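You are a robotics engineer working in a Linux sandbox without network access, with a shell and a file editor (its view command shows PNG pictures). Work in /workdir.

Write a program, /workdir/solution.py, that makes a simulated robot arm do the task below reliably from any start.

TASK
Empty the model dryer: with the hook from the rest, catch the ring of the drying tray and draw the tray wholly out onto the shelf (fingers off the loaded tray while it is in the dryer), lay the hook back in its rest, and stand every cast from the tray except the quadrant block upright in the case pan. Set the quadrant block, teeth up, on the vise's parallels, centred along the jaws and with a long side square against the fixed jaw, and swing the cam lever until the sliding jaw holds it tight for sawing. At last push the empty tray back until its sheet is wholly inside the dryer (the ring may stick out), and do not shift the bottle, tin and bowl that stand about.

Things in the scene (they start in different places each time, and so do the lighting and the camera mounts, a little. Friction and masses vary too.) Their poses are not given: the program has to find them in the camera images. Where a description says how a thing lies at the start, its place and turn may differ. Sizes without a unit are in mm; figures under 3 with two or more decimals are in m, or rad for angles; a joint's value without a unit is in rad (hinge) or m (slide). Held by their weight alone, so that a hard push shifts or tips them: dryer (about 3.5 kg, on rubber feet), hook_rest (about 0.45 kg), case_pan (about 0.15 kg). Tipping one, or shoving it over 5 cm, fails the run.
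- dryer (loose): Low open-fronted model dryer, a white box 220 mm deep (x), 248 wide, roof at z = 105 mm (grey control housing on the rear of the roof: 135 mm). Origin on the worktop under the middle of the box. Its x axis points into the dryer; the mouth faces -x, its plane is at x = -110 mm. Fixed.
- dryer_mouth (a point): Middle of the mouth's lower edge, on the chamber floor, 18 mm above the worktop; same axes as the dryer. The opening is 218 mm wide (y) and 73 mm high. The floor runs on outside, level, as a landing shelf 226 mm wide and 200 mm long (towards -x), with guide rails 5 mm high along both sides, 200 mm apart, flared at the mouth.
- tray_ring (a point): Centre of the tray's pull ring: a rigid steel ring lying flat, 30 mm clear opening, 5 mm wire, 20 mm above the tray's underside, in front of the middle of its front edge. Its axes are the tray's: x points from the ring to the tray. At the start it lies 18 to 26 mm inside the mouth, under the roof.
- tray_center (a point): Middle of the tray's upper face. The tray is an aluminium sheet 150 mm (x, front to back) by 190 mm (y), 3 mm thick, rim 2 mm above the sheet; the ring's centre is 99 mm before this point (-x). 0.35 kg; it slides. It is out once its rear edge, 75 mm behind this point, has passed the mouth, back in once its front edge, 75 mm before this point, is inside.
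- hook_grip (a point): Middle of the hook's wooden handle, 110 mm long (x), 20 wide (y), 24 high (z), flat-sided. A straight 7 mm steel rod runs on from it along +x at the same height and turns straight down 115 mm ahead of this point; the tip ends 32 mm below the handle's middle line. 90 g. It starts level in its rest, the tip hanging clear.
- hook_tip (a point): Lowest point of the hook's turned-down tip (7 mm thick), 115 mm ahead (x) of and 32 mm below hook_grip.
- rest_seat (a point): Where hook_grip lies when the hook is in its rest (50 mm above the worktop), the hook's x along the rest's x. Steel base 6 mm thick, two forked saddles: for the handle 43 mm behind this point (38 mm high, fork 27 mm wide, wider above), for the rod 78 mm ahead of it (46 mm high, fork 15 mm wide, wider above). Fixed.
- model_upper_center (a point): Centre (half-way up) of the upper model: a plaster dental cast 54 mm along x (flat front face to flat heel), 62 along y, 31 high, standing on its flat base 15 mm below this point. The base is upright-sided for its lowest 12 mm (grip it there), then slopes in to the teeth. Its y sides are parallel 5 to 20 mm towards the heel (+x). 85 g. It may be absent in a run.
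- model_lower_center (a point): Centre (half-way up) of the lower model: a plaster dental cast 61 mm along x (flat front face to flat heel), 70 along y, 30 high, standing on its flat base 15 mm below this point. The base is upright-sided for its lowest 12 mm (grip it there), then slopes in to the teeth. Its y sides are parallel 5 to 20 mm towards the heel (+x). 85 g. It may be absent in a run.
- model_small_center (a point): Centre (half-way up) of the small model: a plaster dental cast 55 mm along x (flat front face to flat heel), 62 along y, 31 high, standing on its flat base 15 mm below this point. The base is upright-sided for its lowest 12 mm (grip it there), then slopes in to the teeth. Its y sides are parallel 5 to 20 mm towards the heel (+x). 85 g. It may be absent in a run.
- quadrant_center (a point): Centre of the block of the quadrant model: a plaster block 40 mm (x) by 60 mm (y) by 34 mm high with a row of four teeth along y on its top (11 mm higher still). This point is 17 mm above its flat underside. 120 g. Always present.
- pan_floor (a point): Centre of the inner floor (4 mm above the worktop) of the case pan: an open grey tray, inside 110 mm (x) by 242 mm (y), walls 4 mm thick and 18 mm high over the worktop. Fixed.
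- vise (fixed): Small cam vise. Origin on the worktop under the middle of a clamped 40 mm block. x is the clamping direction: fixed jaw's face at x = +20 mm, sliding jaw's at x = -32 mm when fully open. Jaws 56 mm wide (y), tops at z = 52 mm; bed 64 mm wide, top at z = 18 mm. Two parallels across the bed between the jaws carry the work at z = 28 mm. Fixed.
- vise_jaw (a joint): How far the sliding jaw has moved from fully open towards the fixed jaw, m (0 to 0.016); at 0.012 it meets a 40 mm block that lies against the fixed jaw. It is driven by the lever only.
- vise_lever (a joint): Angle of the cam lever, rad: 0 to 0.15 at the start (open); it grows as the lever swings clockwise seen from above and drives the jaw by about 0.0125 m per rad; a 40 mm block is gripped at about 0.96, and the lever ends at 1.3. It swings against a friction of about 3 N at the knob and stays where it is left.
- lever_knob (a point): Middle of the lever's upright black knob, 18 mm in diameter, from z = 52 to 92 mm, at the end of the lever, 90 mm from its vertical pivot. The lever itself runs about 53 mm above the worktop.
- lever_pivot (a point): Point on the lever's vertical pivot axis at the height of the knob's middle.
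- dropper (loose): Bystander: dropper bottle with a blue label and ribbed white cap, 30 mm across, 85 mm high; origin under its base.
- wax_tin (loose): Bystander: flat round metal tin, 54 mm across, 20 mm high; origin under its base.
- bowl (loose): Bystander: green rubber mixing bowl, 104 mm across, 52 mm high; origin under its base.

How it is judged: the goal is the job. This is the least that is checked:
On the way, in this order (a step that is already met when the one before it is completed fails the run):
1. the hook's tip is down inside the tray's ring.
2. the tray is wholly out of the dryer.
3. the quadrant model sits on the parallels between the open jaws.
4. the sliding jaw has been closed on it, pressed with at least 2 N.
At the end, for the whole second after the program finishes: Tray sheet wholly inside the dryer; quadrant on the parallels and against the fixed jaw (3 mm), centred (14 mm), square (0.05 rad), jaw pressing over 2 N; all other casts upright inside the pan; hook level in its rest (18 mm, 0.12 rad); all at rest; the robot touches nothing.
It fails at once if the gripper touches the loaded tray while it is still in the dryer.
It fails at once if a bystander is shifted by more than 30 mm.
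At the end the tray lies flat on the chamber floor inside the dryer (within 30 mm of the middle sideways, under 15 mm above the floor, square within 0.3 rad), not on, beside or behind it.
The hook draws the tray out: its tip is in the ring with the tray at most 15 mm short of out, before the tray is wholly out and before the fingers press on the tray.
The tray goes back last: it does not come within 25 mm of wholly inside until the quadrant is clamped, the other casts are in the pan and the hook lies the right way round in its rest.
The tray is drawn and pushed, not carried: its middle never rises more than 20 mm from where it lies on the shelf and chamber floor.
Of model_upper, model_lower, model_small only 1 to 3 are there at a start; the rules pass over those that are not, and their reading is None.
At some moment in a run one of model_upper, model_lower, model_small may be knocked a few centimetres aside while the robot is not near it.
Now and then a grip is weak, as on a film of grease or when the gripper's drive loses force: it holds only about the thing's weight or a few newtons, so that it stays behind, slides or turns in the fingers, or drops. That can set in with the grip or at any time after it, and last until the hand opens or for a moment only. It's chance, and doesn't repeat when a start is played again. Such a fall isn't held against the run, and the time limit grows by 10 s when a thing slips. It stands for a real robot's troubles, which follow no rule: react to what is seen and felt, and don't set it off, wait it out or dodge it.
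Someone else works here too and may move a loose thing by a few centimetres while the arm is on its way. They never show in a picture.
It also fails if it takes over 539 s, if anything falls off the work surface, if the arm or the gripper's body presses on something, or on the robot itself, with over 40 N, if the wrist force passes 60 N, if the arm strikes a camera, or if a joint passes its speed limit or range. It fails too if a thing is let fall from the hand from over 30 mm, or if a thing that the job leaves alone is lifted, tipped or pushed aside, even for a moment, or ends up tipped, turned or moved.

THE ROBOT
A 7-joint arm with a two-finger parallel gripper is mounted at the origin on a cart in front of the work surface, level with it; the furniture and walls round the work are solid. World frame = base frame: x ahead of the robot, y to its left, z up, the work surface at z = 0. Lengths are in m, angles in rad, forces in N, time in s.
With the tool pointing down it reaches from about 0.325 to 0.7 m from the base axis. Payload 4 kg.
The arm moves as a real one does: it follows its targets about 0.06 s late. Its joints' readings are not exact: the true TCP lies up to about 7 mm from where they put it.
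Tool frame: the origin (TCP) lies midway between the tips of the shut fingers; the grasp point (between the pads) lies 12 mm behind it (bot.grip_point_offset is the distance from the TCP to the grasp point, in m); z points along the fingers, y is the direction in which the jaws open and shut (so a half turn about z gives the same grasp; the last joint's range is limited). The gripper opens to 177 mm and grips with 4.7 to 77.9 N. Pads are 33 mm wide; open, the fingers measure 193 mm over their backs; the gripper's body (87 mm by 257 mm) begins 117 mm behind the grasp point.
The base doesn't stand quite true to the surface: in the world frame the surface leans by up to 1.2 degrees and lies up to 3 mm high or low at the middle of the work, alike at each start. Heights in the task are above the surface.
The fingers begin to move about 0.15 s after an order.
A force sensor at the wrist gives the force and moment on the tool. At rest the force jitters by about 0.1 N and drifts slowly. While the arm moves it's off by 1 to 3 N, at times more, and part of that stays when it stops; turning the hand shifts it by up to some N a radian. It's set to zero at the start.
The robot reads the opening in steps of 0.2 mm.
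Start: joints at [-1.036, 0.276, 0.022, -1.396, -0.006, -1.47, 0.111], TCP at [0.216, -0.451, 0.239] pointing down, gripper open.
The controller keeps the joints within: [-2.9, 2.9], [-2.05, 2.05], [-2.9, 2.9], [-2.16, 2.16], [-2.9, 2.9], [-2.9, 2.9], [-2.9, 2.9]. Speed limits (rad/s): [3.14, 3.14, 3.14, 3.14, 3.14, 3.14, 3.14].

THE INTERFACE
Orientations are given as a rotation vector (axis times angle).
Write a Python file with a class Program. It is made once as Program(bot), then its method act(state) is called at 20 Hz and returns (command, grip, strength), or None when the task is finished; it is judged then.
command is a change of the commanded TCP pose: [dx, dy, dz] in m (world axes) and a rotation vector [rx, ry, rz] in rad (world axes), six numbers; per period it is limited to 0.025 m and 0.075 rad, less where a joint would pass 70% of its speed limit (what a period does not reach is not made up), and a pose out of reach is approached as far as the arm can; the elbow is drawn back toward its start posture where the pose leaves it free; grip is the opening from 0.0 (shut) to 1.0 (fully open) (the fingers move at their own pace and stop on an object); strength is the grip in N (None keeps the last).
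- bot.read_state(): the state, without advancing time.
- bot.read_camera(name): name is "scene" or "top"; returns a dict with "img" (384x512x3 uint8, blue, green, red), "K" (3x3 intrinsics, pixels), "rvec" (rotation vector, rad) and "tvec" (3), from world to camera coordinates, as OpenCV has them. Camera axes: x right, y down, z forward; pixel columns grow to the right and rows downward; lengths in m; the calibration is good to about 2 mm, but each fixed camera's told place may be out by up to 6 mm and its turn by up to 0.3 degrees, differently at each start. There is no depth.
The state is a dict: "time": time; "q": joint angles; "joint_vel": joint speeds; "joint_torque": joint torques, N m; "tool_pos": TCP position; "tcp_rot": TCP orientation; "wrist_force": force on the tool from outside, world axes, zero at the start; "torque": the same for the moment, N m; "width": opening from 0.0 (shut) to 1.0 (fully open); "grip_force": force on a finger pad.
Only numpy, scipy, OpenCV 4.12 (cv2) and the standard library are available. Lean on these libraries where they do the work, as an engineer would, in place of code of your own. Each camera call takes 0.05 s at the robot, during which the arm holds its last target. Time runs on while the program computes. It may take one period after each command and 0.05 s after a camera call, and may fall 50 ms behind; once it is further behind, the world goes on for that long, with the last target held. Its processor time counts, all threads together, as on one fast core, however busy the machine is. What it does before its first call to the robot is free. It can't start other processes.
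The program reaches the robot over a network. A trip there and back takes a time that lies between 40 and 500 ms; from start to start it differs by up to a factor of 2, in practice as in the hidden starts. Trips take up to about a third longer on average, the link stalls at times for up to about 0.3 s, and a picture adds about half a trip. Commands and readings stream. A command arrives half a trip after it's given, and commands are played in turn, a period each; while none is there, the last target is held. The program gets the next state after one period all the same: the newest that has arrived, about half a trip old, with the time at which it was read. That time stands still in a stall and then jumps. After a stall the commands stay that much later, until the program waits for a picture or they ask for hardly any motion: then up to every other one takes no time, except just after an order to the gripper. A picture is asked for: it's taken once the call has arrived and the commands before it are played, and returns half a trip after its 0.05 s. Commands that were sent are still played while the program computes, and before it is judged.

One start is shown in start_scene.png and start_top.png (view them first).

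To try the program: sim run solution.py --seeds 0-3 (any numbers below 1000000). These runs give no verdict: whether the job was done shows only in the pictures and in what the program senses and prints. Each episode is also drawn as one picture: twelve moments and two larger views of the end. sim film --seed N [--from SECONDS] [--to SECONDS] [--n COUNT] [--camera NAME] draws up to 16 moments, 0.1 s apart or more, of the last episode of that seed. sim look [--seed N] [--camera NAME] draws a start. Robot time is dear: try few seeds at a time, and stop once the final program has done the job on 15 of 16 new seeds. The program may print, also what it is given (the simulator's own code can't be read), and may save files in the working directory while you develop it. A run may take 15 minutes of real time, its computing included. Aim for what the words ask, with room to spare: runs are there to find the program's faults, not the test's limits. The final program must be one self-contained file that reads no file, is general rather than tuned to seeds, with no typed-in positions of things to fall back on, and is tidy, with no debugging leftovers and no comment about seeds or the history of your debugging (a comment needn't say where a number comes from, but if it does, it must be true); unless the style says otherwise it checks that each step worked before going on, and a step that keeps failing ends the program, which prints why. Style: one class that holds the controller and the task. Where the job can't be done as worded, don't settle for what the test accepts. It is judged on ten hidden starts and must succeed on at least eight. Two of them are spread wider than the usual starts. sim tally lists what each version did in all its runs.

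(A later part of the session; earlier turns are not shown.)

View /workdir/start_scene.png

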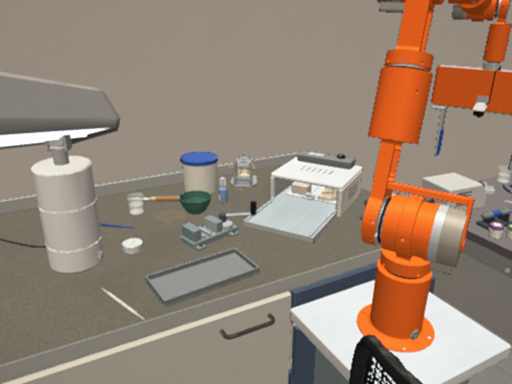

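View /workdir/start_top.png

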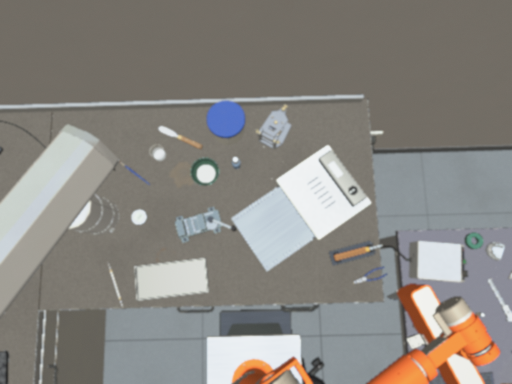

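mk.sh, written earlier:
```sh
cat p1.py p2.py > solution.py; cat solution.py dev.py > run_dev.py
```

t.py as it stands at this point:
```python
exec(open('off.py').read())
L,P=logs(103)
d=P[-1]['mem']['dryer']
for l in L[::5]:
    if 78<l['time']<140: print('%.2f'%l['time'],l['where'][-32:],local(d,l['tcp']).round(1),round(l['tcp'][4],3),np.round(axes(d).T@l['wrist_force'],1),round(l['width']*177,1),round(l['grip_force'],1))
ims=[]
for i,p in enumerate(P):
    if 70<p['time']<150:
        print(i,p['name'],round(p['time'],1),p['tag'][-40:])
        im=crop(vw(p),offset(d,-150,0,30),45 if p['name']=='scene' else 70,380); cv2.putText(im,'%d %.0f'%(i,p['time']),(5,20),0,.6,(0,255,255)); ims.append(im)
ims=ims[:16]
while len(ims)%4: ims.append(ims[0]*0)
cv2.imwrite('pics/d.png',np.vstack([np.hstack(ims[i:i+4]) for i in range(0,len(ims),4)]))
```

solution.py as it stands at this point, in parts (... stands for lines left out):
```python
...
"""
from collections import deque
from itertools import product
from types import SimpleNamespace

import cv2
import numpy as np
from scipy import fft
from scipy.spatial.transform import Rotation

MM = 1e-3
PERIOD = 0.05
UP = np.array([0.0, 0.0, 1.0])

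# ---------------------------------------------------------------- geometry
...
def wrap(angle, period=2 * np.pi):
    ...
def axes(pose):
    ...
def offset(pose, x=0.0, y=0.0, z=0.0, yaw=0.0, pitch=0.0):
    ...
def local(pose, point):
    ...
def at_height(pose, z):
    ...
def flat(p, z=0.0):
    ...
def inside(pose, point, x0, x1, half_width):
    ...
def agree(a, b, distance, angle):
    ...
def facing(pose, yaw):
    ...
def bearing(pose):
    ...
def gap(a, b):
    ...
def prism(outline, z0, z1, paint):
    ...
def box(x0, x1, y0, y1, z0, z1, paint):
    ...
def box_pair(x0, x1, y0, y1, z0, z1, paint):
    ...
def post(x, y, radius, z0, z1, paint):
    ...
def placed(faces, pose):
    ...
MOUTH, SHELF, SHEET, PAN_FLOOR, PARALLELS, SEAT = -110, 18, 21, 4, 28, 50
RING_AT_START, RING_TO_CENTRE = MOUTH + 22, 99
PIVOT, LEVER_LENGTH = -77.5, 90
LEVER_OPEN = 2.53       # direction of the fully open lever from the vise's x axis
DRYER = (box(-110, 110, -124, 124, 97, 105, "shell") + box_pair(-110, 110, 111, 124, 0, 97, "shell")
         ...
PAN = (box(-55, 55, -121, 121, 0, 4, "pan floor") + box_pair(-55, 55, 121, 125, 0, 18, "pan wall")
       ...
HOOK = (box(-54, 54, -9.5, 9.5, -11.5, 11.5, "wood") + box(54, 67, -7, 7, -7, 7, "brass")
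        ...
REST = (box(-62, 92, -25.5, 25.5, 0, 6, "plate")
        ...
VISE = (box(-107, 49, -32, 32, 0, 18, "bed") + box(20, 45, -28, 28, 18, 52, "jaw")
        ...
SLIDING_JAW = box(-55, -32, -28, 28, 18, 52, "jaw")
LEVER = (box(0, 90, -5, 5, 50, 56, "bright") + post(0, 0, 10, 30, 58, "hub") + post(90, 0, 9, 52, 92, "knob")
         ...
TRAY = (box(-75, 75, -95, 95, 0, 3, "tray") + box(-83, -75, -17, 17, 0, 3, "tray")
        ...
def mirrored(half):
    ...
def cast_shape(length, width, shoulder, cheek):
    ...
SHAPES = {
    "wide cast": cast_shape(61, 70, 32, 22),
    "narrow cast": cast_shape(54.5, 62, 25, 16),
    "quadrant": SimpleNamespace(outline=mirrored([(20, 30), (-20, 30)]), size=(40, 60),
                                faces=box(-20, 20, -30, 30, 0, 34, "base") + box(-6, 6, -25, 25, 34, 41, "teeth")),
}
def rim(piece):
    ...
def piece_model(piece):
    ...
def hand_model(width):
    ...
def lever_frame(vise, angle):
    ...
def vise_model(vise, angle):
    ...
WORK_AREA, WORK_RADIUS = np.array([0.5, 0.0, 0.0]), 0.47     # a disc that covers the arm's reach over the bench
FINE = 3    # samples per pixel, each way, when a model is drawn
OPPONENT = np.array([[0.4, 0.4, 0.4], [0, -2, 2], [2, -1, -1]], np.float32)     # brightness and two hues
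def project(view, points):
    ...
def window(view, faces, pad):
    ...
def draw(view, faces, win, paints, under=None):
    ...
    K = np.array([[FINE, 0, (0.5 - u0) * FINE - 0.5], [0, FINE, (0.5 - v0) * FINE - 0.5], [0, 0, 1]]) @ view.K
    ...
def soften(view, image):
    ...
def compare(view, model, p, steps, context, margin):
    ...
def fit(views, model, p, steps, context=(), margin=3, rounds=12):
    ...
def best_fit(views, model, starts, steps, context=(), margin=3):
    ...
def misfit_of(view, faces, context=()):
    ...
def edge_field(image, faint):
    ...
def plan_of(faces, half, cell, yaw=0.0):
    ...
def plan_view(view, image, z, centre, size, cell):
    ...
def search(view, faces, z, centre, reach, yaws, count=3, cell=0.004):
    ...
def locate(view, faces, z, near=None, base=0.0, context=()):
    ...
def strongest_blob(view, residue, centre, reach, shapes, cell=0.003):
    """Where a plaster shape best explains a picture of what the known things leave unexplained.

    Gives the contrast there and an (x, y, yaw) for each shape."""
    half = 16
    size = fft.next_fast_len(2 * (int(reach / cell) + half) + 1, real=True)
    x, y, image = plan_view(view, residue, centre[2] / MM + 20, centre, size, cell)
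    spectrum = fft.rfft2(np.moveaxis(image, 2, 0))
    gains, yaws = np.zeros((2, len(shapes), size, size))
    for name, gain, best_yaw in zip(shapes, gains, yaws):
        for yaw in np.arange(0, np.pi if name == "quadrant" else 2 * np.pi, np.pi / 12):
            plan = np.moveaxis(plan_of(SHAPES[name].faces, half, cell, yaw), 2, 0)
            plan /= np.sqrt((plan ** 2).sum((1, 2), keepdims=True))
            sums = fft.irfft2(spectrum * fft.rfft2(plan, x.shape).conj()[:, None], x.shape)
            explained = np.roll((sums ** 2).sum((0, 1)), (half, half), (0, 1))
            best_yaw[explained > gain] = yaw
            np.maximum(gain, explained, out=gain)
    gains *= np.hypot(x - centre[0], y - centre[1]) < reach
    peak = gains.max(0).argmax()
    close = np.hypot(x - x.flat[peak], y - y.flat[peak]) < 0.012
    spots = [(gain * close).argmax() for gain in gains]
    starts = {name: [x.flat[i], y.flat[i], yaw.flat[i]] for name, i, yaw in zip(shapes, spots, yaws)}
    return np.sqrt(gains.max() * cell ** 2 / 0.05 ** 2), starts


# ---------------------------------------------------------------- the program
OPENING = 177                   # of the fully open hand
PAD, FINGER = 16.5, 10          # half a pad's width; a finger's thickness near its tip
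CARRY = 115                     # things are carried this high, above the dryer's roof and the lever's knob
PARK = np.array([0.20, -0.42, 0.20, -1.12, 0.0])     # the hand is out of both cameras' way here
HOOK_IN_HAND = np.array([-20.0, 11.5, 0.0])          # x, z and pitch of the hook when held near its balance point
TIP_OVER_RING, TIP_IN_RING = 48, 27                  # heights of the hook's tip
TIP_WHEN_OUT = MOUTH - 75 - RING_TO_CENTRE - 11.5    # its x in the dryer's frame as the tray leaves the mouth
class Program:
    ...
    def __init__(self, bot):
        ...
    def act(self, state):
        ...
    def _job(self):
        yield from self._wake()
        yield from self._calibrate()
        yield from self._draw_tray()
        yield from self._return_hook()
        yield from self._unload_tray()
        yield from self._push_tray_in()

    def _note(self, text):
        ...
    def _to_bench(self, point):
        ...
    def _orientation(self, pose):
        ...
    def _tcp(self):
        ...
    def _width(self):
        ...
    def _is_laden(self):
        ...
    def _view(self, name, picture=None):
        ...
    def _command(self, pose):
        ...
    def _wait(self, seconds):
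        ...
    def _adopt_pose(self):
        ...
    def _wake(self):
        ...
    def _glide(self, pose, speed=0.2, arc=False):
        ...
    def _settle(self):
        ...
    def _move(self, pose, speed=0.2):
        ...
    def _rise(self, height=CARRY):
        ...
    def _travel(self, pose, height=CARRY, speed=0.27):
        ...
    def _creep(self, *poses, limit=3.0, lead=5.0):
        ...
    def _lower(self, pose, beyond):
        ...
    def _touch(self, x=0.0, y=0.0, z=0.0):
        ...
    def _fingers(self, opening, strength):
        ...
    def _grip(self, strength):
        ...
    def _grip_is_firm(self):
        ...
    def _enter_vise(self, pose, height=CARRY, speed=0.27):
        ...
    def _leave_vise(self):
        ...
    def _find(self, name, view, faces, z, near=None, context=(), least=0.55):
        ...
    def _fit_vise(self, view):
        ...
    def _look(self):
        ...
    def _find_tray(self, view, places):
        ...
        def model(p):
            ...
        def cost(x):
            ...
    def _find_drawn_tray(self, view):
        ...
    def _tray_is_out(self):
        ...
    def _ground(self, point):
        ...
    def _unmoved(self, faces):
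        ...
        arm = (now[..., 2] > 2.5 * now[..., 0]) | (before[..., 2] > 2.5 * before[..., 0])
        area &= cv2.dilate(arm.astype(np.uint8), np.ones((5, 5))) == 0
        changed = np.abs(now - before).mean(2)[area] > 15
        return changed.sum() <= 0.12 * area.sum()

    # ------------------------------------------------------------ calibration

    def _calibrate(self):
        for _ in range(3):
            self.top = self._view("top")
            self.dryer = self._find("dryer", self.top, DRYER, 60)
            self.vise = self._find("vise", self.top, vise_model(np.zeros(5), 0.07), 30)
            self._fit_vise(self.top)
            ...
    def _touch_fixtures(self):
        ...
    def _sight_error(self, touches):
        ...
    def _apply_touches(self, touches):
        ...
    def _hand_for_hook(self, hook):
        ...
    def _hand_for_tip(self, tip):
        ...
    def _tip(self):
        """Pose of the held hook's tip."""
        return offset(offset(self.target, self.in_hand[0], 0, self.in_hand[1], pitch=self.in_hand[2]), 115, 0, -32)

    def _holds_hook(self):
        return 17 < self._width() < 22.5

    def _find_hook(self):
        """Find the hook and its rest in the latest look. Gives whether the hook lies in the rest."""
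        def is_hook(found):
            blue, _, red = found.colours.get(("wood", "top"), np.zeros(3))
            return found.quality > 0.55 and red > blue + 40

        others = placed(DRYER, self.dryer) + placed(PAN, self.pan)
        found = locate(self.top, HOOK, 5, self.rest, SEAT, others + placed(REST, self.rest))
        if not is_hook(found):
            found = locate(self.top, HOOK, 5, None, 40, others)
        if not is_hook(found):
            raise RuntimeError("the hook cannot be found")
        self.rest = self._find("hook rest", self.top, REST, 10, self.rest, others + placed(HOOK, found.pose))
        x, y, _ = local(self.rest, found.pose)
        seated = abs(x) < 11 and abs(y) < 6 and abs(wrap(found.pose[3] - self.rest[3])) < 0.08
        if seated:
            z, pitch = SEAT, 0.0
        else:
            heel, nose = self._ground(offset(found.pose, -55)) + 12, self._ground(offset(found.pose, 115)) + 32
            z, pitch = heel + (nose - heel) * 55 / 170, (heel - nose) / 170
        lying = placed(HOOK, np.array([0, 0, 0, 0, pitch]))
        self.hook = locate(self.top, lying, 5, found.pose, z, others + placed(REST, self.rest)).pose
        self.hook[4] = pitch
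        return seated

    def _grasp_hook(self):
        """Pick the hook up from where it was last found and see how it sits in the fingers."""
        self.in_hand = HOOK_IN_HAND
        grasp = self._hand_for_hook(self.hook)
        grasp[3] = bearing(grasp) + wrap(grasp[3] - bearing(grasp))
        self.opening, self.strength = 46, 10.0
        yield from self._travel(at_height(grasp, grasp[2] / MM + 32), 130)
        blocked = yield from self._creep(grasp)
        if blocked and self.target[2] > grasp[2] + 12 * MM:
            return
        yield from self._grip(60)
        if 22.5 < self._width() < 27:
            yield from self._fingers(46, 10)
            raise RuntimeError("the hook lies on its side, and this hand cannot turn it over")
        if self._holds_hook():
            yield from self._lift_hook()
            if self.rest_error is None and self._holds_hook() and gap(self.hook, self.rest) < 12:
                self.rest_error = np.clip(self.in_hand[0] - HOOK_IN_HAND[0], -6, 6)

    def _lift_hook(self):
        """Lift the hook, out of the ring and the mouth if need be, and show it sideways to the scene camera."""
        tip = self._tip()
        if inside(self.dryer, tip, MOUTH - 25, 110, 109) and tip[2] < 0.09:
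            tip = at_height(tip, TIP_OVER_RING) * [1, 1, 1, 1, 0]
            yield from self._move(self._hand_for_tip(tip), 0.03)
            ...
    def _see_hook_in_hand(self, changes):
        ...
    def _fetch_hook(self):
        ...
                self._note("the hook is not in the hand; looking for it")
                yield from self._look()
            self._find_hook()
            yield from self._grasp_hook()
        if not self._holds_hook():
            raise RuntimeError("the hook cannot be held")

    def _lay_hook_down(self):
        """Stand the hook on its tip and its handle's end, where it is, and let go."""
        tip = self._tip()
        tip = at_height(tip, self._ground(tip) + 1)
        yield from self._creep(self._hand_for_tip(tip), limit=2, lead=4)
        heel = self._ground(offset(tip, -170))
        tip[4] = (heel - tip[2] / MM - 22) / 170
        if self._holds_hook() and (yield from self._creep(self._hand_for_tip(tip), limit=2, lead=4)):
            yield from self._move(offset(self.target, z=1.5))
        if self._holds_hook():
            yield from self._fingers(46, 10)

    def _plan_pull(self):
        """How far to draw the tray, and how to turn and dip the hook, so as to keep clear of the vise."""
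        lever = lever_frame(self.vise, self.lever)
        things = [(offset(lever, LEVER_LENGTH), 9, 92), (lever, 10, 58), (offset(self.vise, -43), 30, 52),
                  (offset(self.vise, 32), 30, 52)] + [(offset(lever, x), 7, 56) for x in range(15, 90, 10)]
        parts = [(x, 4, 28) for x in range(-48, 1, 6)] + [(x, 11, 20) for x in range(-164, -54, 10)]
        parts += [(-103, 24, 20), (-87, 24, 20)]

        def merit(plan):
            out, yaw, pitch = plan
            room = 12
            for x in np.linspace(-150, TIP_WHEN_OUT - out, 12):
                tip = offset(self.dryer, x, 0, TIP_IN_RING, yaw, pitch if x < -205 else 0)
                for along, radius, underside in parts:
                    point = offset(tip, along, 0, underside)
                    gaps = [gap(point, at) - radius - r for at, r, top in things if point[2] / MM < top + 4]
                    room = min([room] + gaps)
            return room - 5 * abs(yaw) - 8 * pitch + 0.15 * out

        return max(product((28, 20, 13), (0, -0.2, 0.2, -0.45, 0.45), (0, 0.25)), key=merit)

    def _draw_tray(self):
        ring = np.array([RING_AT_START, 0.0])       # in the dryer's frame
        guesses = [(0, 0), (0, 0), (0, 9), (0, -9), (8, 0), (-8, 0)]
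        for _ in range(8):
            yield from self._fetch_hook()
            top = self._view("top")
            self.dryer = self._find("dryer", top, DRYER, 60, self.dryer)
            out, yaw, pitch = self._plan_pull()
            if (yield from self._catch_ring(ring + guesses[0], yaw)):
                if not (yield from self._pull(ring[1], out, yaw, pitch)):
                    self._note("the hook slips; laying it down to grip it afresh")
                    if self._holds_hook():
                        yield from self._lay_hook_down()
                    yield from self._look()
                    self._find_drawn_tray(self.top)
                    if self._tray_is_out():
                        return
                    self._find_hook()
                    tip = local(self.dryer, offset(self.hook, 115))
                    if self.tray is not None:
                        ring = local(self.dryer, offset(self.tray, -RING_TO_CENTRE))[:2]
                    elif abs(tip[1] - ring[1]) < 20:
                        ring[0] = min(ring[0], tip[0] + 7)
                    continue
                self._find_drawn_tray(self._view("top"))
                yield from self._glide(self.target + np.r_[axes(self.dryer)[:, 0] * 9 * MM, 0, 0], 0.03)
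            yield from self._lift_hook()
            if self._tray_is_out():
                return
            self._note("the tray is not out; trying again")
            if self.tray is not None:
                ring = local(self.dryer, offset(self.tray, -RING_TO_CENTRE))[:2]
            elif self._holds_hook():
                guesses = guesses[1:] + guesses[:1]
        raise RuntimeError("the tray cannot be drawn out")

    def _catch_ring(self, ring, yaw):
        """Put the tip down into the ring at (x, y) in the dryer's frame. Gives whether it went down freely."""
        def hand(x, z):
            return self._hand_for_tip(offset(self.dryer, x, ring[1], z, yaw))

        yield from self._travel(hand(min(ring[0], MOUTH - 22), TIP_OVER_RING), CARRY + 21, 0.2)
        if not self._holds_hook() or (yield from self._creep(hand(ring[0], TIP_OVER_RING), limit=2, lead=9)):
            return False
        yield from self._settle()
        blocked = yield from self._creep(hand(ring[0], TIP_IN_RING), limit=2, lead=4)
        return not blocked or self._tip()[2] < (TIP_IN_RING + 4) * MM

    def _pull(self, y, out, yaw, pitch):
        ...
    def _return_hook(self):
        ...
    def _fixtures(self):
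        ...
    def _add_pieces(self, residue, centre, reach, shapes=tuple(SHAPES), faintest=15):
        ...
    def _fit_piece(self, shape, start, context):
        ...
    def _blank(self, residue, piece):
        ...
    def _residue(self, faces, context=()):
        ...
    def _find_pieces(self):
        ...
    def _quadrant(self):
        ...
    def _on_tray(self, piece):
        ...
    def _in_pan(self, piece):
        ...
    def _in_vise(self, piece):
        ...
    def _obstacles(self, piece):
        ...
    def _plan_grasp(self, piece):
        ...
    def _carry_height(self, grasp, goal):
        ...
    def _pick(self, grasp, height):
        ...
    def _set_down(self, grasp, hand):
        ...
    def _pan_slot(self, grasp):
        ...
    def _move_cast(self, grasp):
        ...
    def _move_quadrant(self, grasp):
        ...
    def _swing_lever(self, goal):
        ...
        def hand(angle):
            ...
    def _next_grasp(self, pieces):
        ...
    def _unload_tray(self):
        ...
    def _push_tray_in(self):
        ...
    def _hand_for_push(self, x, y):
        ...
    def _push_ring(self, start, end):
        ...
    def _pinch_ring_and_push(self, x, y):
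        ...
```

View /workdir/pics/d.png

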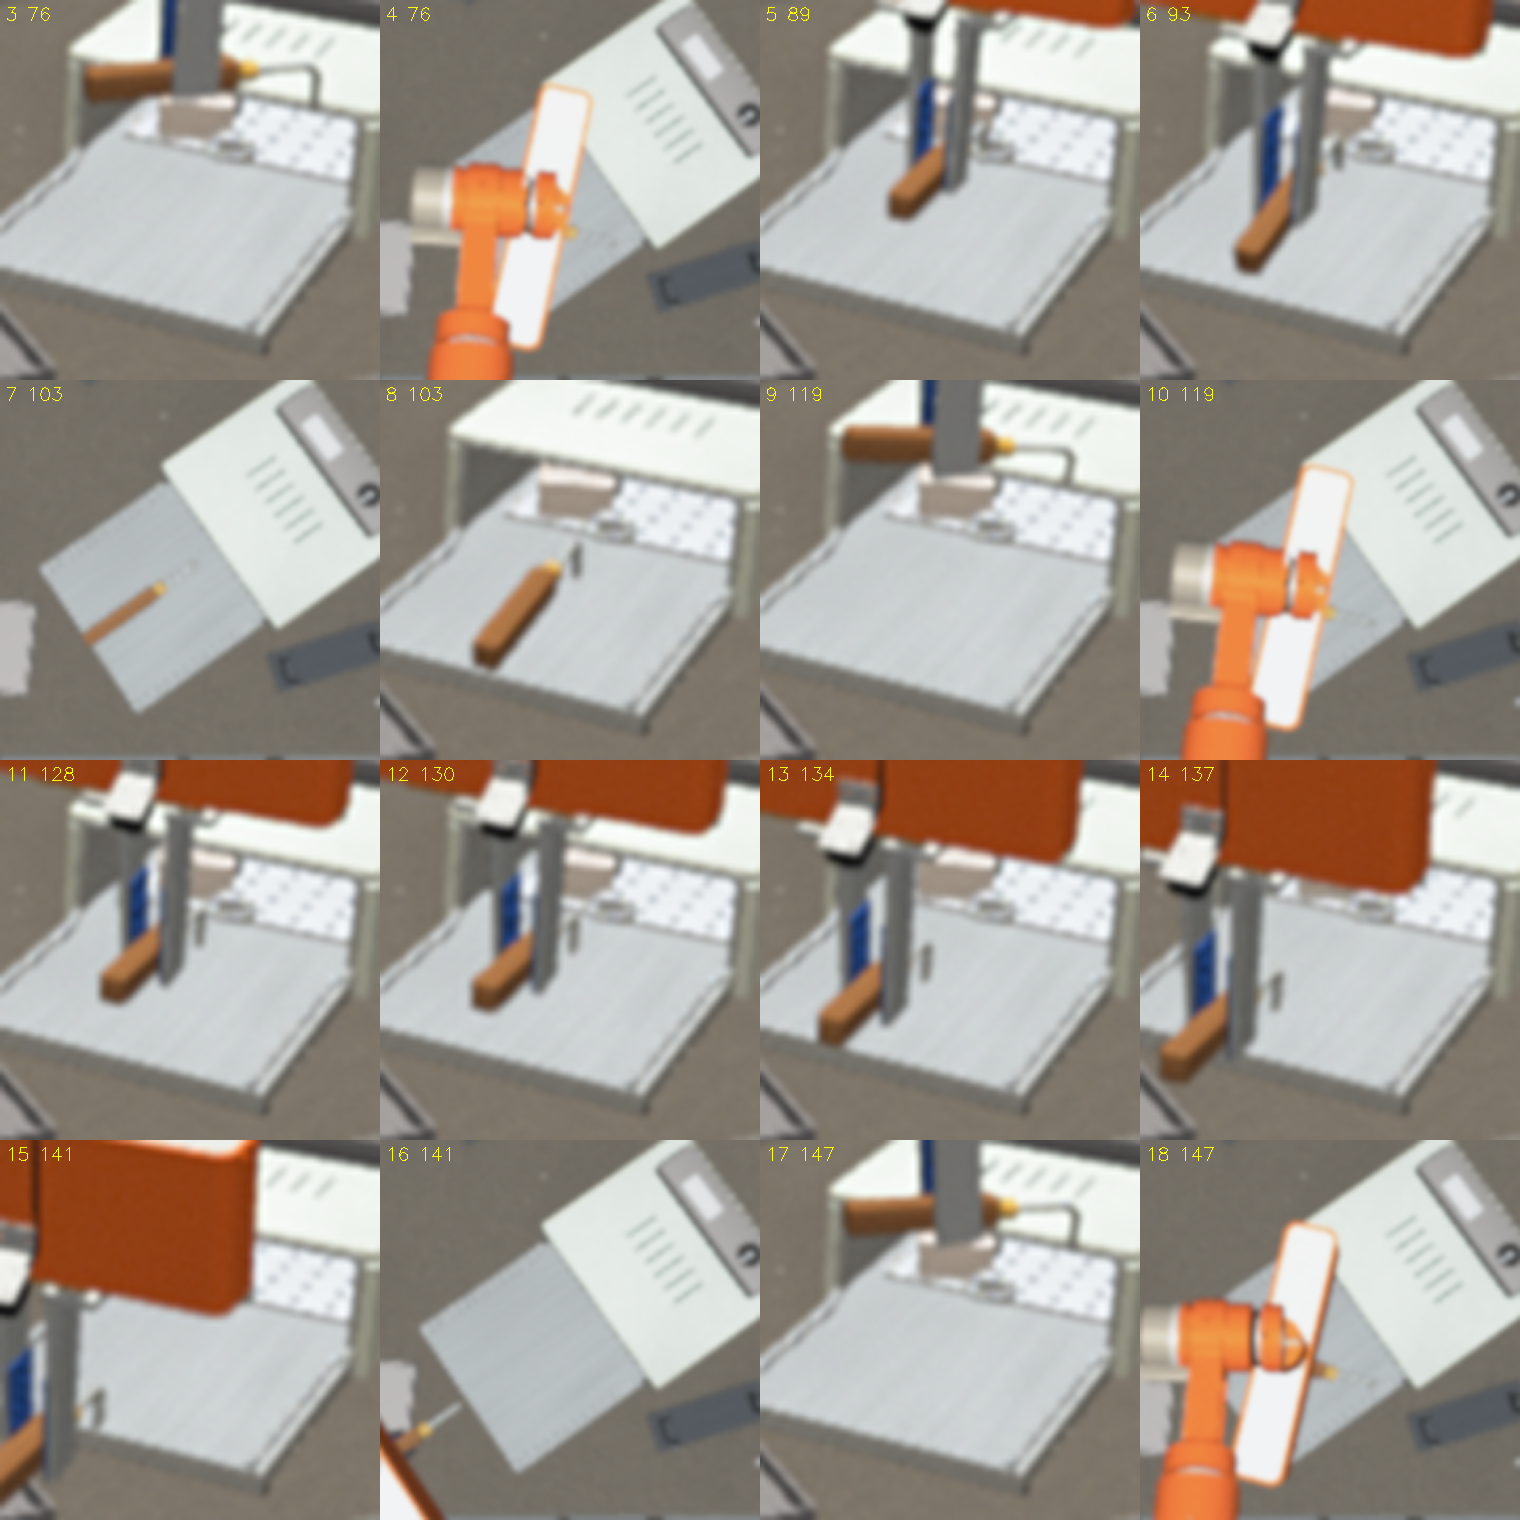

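```bash
cd /workdir && cat > t.py <<'E'
exec(open('off.py').read())
for seed in (0,2,3,4,5,6,7,8,9,10,11,12,13,100,101,102,103):
    try: L,P=logs(seed)
    except Exception as e: continue
    out=[]
    for i,p in enumerate(P):
        if p['name']=='scene' and (('_draw_tray' in p['tag'] and '_look' in p['tag']) or '_lift_hook' in p['tag']):
            pr=Program(SimpleNamespace(read_state=lambda:L[0])); pr.dryer=p['mem']['dryer']
            t0=time.time();r=pr._find_tray(vw(p),np.arange(-130,30,7.0))
            out.append('%s%.0f:%s'%('L' if '_look' in p['tag'] else 'h',p['time'],None if r is None else (local(pr.dryer,offset(r,-99))[:2].round(0))))
    print(seed,' '.join(out),round(time.time()-t0,2))
E
python3 t.py
```

```text
0 h64:[-92.  -5.] h97:None 0.68
2 h65:[-85.   8.] h97:None 0.83
3 L69:None h83:None h114:None 0.63
4 h73:[-85.   1.] h108:None 0.7
5 h70:[-88.   3.] h105:None 0.71
6 h68:[-80.   3.] h98:None 0.64
7 h79:[-89.  -1.] h115:None 0.35
8 h72:None h104:None 0.41
9 h73:[-89.  -5.] h106:None 0.64
10 h70:None h100:None 0.64
11 h67:[-94.   1.] L100:None 0.44
12 L81:None h104:None h139:None 0.67
13 h75:None L104:None h121:None L144:None h160:None h185:None 0.51
100 h69:[-82.  -1.] h100:None 0.45
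101 h78:None h116:None 0.56
102 h79:None h115:None 0.67
103 h76:[-83.  -2.] L103:[-84.  -2.] h119:[-83.  -2.] h147:[-83.  -2.] h175:[-83.  -2.] h203:[-83.  -2.] h232:[-83.  -2.] h261:[-83.  -2.] h287:[-83.  -2.] h316:[-83.  -2.] 0.44
```

```bash
cd /workdir && cat > t.py <<'E'
exec(open('off.py').read())
ims=[]
for seed in (0,2,3,4,5,6,7,8,9,10,11,12,13,100,101,102,103):
    L,P=logs(seed)
    for i,p in enumerate(P):
        if p['name']=='scene' and (('_draw_tray' in p['tag'] and '_look' in p['tag']) or ('_calibrate' in p['tag'] and seed not in(0,2,4,5))):
            pr=Program(SimpleNamespace(read_state=lambda:L[0])); pr.dryer=p['mem']['dryer']
            im=crop(vw(p),offset(pr.dryer,-130,0,20),38,300); cv2.putText(im,'%d %.0f'%(seed,p['time']),(5,20),0,.6,(0,255,255)); ims.append(im)
ims=ims[:20]
while len(ims)%5: ims.append(ims[0]*0)
cv2.imwrite('pics/d.png',np.vstack([np.hstack(ims[i:i+5]) for i in range(0,len(ims),5)]))
E
python3 t.py
```

View /workdir/pics/d.png

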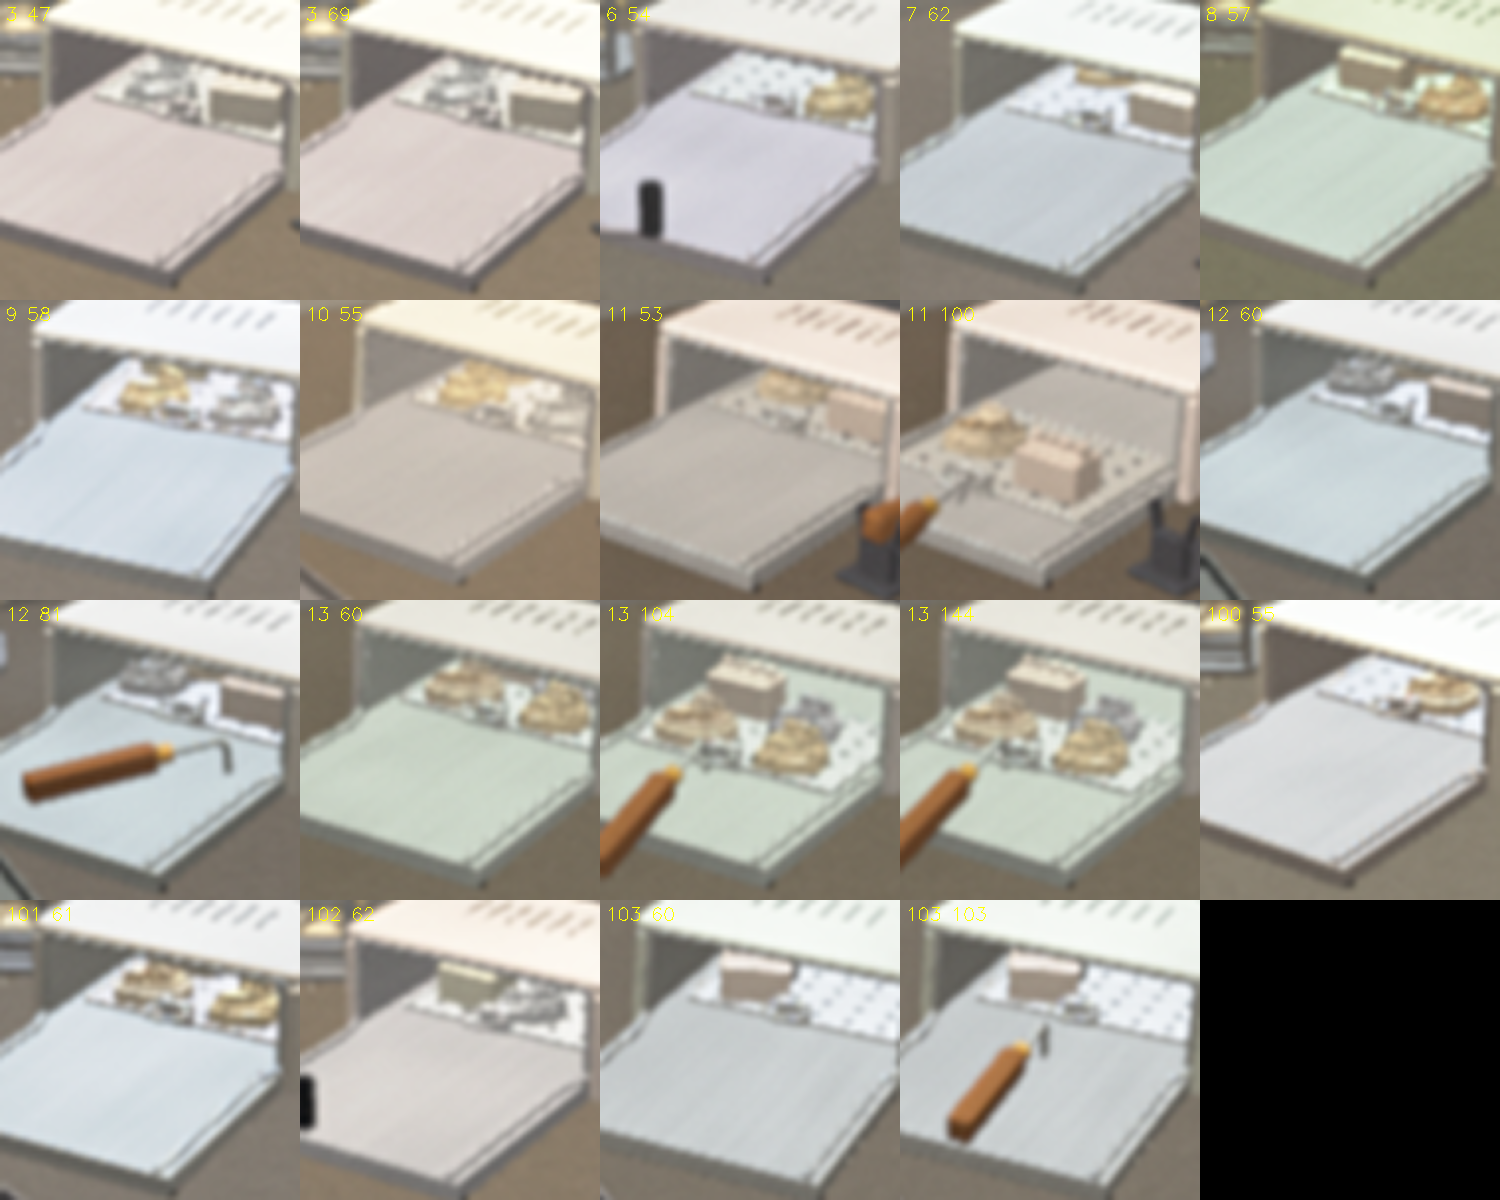

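```bash
cd /workdir && cat > t.py <<'E'
exec(open('off.py').read())
from scipy.ndimage import gaussian_filter1d
def prof(view,dryer):
    x,y=np.meshgrid(np.arange(-300,-30.),np.arange(-84,85.,3))
    pts=dryer[:3]+np.dstack([x,y,np.full_like(x,SHELF+2.5)])@axes(dryer).T*MM
    g=cv2.remap(view.img.mean(2),project(view,pts).astype(np.float32),None,cv2.INTER_LINEAR)
    return x[0],np.percentile(gaussian_filter1d(g,4,order=2),30,axis=0)*16
for seed in (0,2,3,4,5,6,7,8,9,10,11,12,13,100,101,102,103):
    L,P=logs(seed);out=[]
    for i,p in enumerate(P):
        if p['name']=='scene' and (('_draw_tray' in p['tag'] and '_look' in p['tag']) or '_lift_hook' in p['tag']) and p['time']<150:
            x,d=prof(vw(p),p['mem']['dryer']); k=d.argmax(); d2=d.copy(); d2[max(k-12,0):k+12]=0
            out.append('%s%.0f: %.0f(%.1f / %.0f %.1f)'%('L' if '_look' in p['tag'] else 'h',p['time'],x[k]-24,d[k],x[d2.argmax()]-24,d2.max()))
    print(seed,'  '.join(out))
E
python3 t.py
```

```text
0 h64: -69(3.7 / -96 2.5)  h97: -284(4.8 / -308 2.9)
2 h65: -74(1.8 / -100 1.2)  h97: -318(1.6 / -147 0.6)
3 L69: -90(6.1 / -63 2.8)  h83: -90(6.2 / -65 2.8)  h114: -309(6.5 / -289 4.3)
4 h73: -89(5.9 / -101 0.0)  h108: -294(8.5 / -306 0.0)
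5 h70: -91(9.9 / -314 0.0)  h105: -309(15.2 / -206 2.5)
6 h68: -86(4.9 / -61 0.3)  h98: -309(4.8 / -156 1.0)
7 h79: -91(7.8 / -103 0.0)  h115: -310(12.6 / -135 0.2)
8 h72: -87(5.3 / -61 1.9)  h104: -310(5.1 / -288 2.1)
9 h73: -92(5.1 / -64 2.8)  h106: -314(6.6 / -289 6.2)
10 h70: -92(2.3 / -64 1.7)  h100: -291(3.2 / -314 2.7)
11 h67: -98(1.7 / -72 0.4)  L100: -265(2.3 / -239 0.5)
12 L81: -87(7.8 / -60 2.5)  h104: -87(7.8 / -60 2.6)  h139: -313(15.4 / -241 0.5)
13 h75: -91(3.4 / -66 2.7)  L104: -169(3.9 / -194 3.4)  h121: -169(3.9 / -196 3.8)  L144: -171(4.1 / -196 3.3)
100 h69: -85(8.2 / -97 0.0)  h100: -311(13.5 / -206 0.9)
101 h78: -96(6.3 / -68 5.7)  h116: -314(8.2 / -293 5.4)
102 h79: -91(7.8 / -316 0.0)  h115: -301(7.3 / -135 0.8)
103 h76: -88(6.9 / -61 0.0)  L103: -88(7.7 / -100 0.0)  h119: -88(7.2 / -100 0.0)  h147: -88(6.8 / -100 0.0)
```

```bash
cd /workdir && python3 - <<'E'
def rep(f,a,b):
    s=open(f).read()
    assert s.count(a)==1,a
    open(f,'w').write(s.replace(a,b))
s=open('p2.py').read()
a=s.index('    def _draw_tray(self):'); b=s.index('    def _catch_ring(')
s=s[:a]+'''    def _draw_tray(self):
        edge_at_start = tray_edge(self._view("scene", self.scene.picture), self.dryer)
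        guesses = deque([(0, 0), (0, 0), (0, 9), (0, -9), (8, 0), (-8, 0)])
        for _ in range(8):
            yield from self._fetch_hook()
            self.dryer = self._find("dryer", self._view("top"), DRYER, 60, self.dryer)
            if self.tray is None:
                moved = tray_edge(self._view("scene"), self.dryer) - edge_at_start
                ring = np.array([RING_AT_START + moved * (abs(moved) > 4), 0.0])
            else:
                ring = local(self.dryer, offset(self.tray, -RING_TO_CENTRE))[:2]
            out, yaw, pitch = self._plan_pull()
            caught = yield from self._catch_ring(ring + guesses[0], yaw)
            if not self._grip_is_firm() or (caught and not (yield from self._pull(ring[1], out, yaw, pitch))):
                self._note("the hook slips; laying it down to grip it afresh")
                yield from self._lay_hook_down()
                yield from self._look()
                self._find_drawn_tray(self.top)
            else:
                if caught:
                    self._find_drawn_tray(self._view("top"))
                    yield from self._glide(self.target + np.r_[axes(self.dryer)[:, 0] * 9 * MM, 0, 0], 0.03)
                yield from self._lift_hook()
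                guesses.rotate(-1)
            if self._tray_is_out():
                return
            self._note("the tray is not out; trying again")
        raise RuntimeError("the tray cannot be drawn out")

'''+s[b:]
a=s.index('    def _lay_hook_down(self):'); b=s.index('    def _plan_pull(')
s=s[:a]+'''    def _lay_hook_down(self):
        """Stand the hook on its tip and then on its handle, where it is, and let go."""
        tip = at_height(self._tip(), self._ground(self._tip()) + 1)
        for pitch in (tip[4], self._lying_pitch(tip) - 0.01):
            if self._holds_hook():
                yield from self._creep(self._hand_for_tip(np.r_[tip[:4], pitch]), limit=2, lead=4)
        if self._holds_hook():
            yield from self._move(offset(self.target, z=1))
            yield from self._fingers(46, 10)

'''+s[b:]
open('p2.py','w').write(s)
rep('p2.py','''        if not self._holds_hook() or (yield from self._creep(hand(ring[0], TIP_OVER_RING), limit=2, lead=9)):''',
'''        if not self._grip_is_firm() or (yield from self._creep(hand(ring[0], TIP_OVER_RING), limit=2, lead=9)):''')
rep('p2.py','''            heel, nose = self._ground(offset(found.pose, -55)) + 12, self._ground(offset(found.pose, 115)) + 32
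            z, pitch = heel + (nose - heel) * 55 / 170, (heel - nose) / 170
''','''            tip = offset(found.pose, 115)
            pitch = self._lying_pitch(tip)
            z = self._ground(tip) + 32 + 115 * pitch
''')
rep('p2.py','''    def _find_hook(self):
''','''    def _lying_pitch(self, tip):
        """Pitch of the hook when it rests on its tip, at this place, and on its handle."""
        level, nose = flat(tip[[0, 1, 3]]), self._ground(tip) + 32
        return max((self._ground(offset(level, -back)) + 12 - nose) / back for back in range(60, 171, 5))

    def _find_hook(self):
''')
rep('p2.py','''        blocked = yield from self._creep(grasp)
        if blocked and self.target[2] > grasp[2] + 12 * MM:
            return
''','''        if (yield from self._creep(grasp)):
            if self.target[2] > grasp[2] + 12 * MM:
                return
            yield from self._move(offset(self.target, z=1.5))
''')
rep('p1.py','''from scipy import fft
''','''from scipy import fft, ndimage, signal
''')
s=open('p1.py').read()
s+='''

def tray_edge(view, dryer):
    """Where along the dryer's x the tray's front edge is seen: the first dark line across the plain shelf."""
    x, y = np.meshgrid(np.arange(-300.0, -30.0), np.arange(-84.0, 85.0, 3))
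    points = dryer[:3] + np.dstack([x, y, np.full_like(x, SHELF + 2.5)]) @ axes(dryer).T * MM
    grey = cv2.remap(view.img.mean(2), project(view, points).astype(np.float32), None, cv2.INTER_LINEAR)
    darkness = np.percentile(ndimage.gaussian_filter1d(grey, 4, order=2), 30, axis=0)
    lines, _ = signal.find_peaks(darkness, height=0.4 * darkness.max())
    return x[0, min(lines, default=darkness.argmax())]
'''
s=s.replace('return np.sqrt(gains.max() * cell ** 2 / 0.05 ** 2), starts\n\n\n\n','return np.sqrt(gains.max() * cell ** 2 / 0.05 ** 2), starts\n\n\n')
open('p1.py','w').write(s)
E
sh mk.sh; grep -n -B4 -A3 "def tray_edge" solution.py; grep -n -B4 -A3 "the program$" solution.py; cat > t.py <<'E'
exec(open('off.py').read())
for seed in (3,4,5,6,7,8,9,10,11,12,13,100,101,102,103):
    L,P=logs(seed);out=[]
    ref=[p for p in P if p['name']=='scene' and '_calibrate' in p['tag']][-1]
    for i,p in enumerate(P):
        if p['name']=='scene' and '_lift_hook' in p['tag'] and p['time']<170:
            v=vw(p); r=vw(ref); r.R,r.t=v.R,v.t
            d=p['mem']['dryer']
            out.append('%.0f: %.0f'%(p['time'],tray_edge(v,d)-tray_edge(r,d)))
    print(seed,tray_edge(r,d)-24,'  '.join(out))
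E
python3 t.py
```

```text
394-    starts = {name: [x.flat[i], y.flat[i], yaw.flat[i]] for name, i, yaw in zip(shapes, spots, yaws)}
395-    return np.sqrt(gains.max() * cell ** 2 / 0.05 ** 2), starts
396-
397-
398:def tray_edge(view, dryer):
399-    """Where along the dryer's x the tray's front edge is seen: the first dark line across the plain shelf."""
400-    x, y = np.meshgrid(np.arange(-300.0, -30.0), np.arange(-84.0, 85.0, 3))
401-    points = dryer[:3] + np.dstack([x, y, np.full_like(x, SHELF + 2.5)]) @ axes(dryer).T * MM
403-    darkness = np.percentile(ndimage.gaussian_filter1d(grey, 4, order=2), 30, axis=0)
404-    lines, _ = signal.find_peaks(darkness, height=0.4 * darkness.max())
405-    return x[0, min(lines, default=darkness.argmax())]
406-
407:# ---------------------------------------------------------------- the program
408-
409-OPENING = 177                   # of the fully open hand
410-PAD, FINGER = 16.5, 10          # half a pad's width; a finger's thickness near its tip
3 -90.0 83: 0  114: -223
4 -89.0 73: 0  108: -205
5 -91.0 70: 0  105: -218
6 -86.0 68: 0  98: -223
7 -92.0 79: 1  115: -218
8 -87.0 72: 0  104: -223
9 -92.0 73: 0  106: -222
10 -92.0 70: 0  100: -224
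11 -100.0 67: 0
12 -87.0 104: 0  139: -226
13 -92.0 75: 1  121: -104  160: -104
100 -84.0 69: -1  100: -227
101 -95.0 78: -1  116: -219
102 -91.0 79: 0  115: -210
103 -88.0 76: 0  119: 0  147: 0
```

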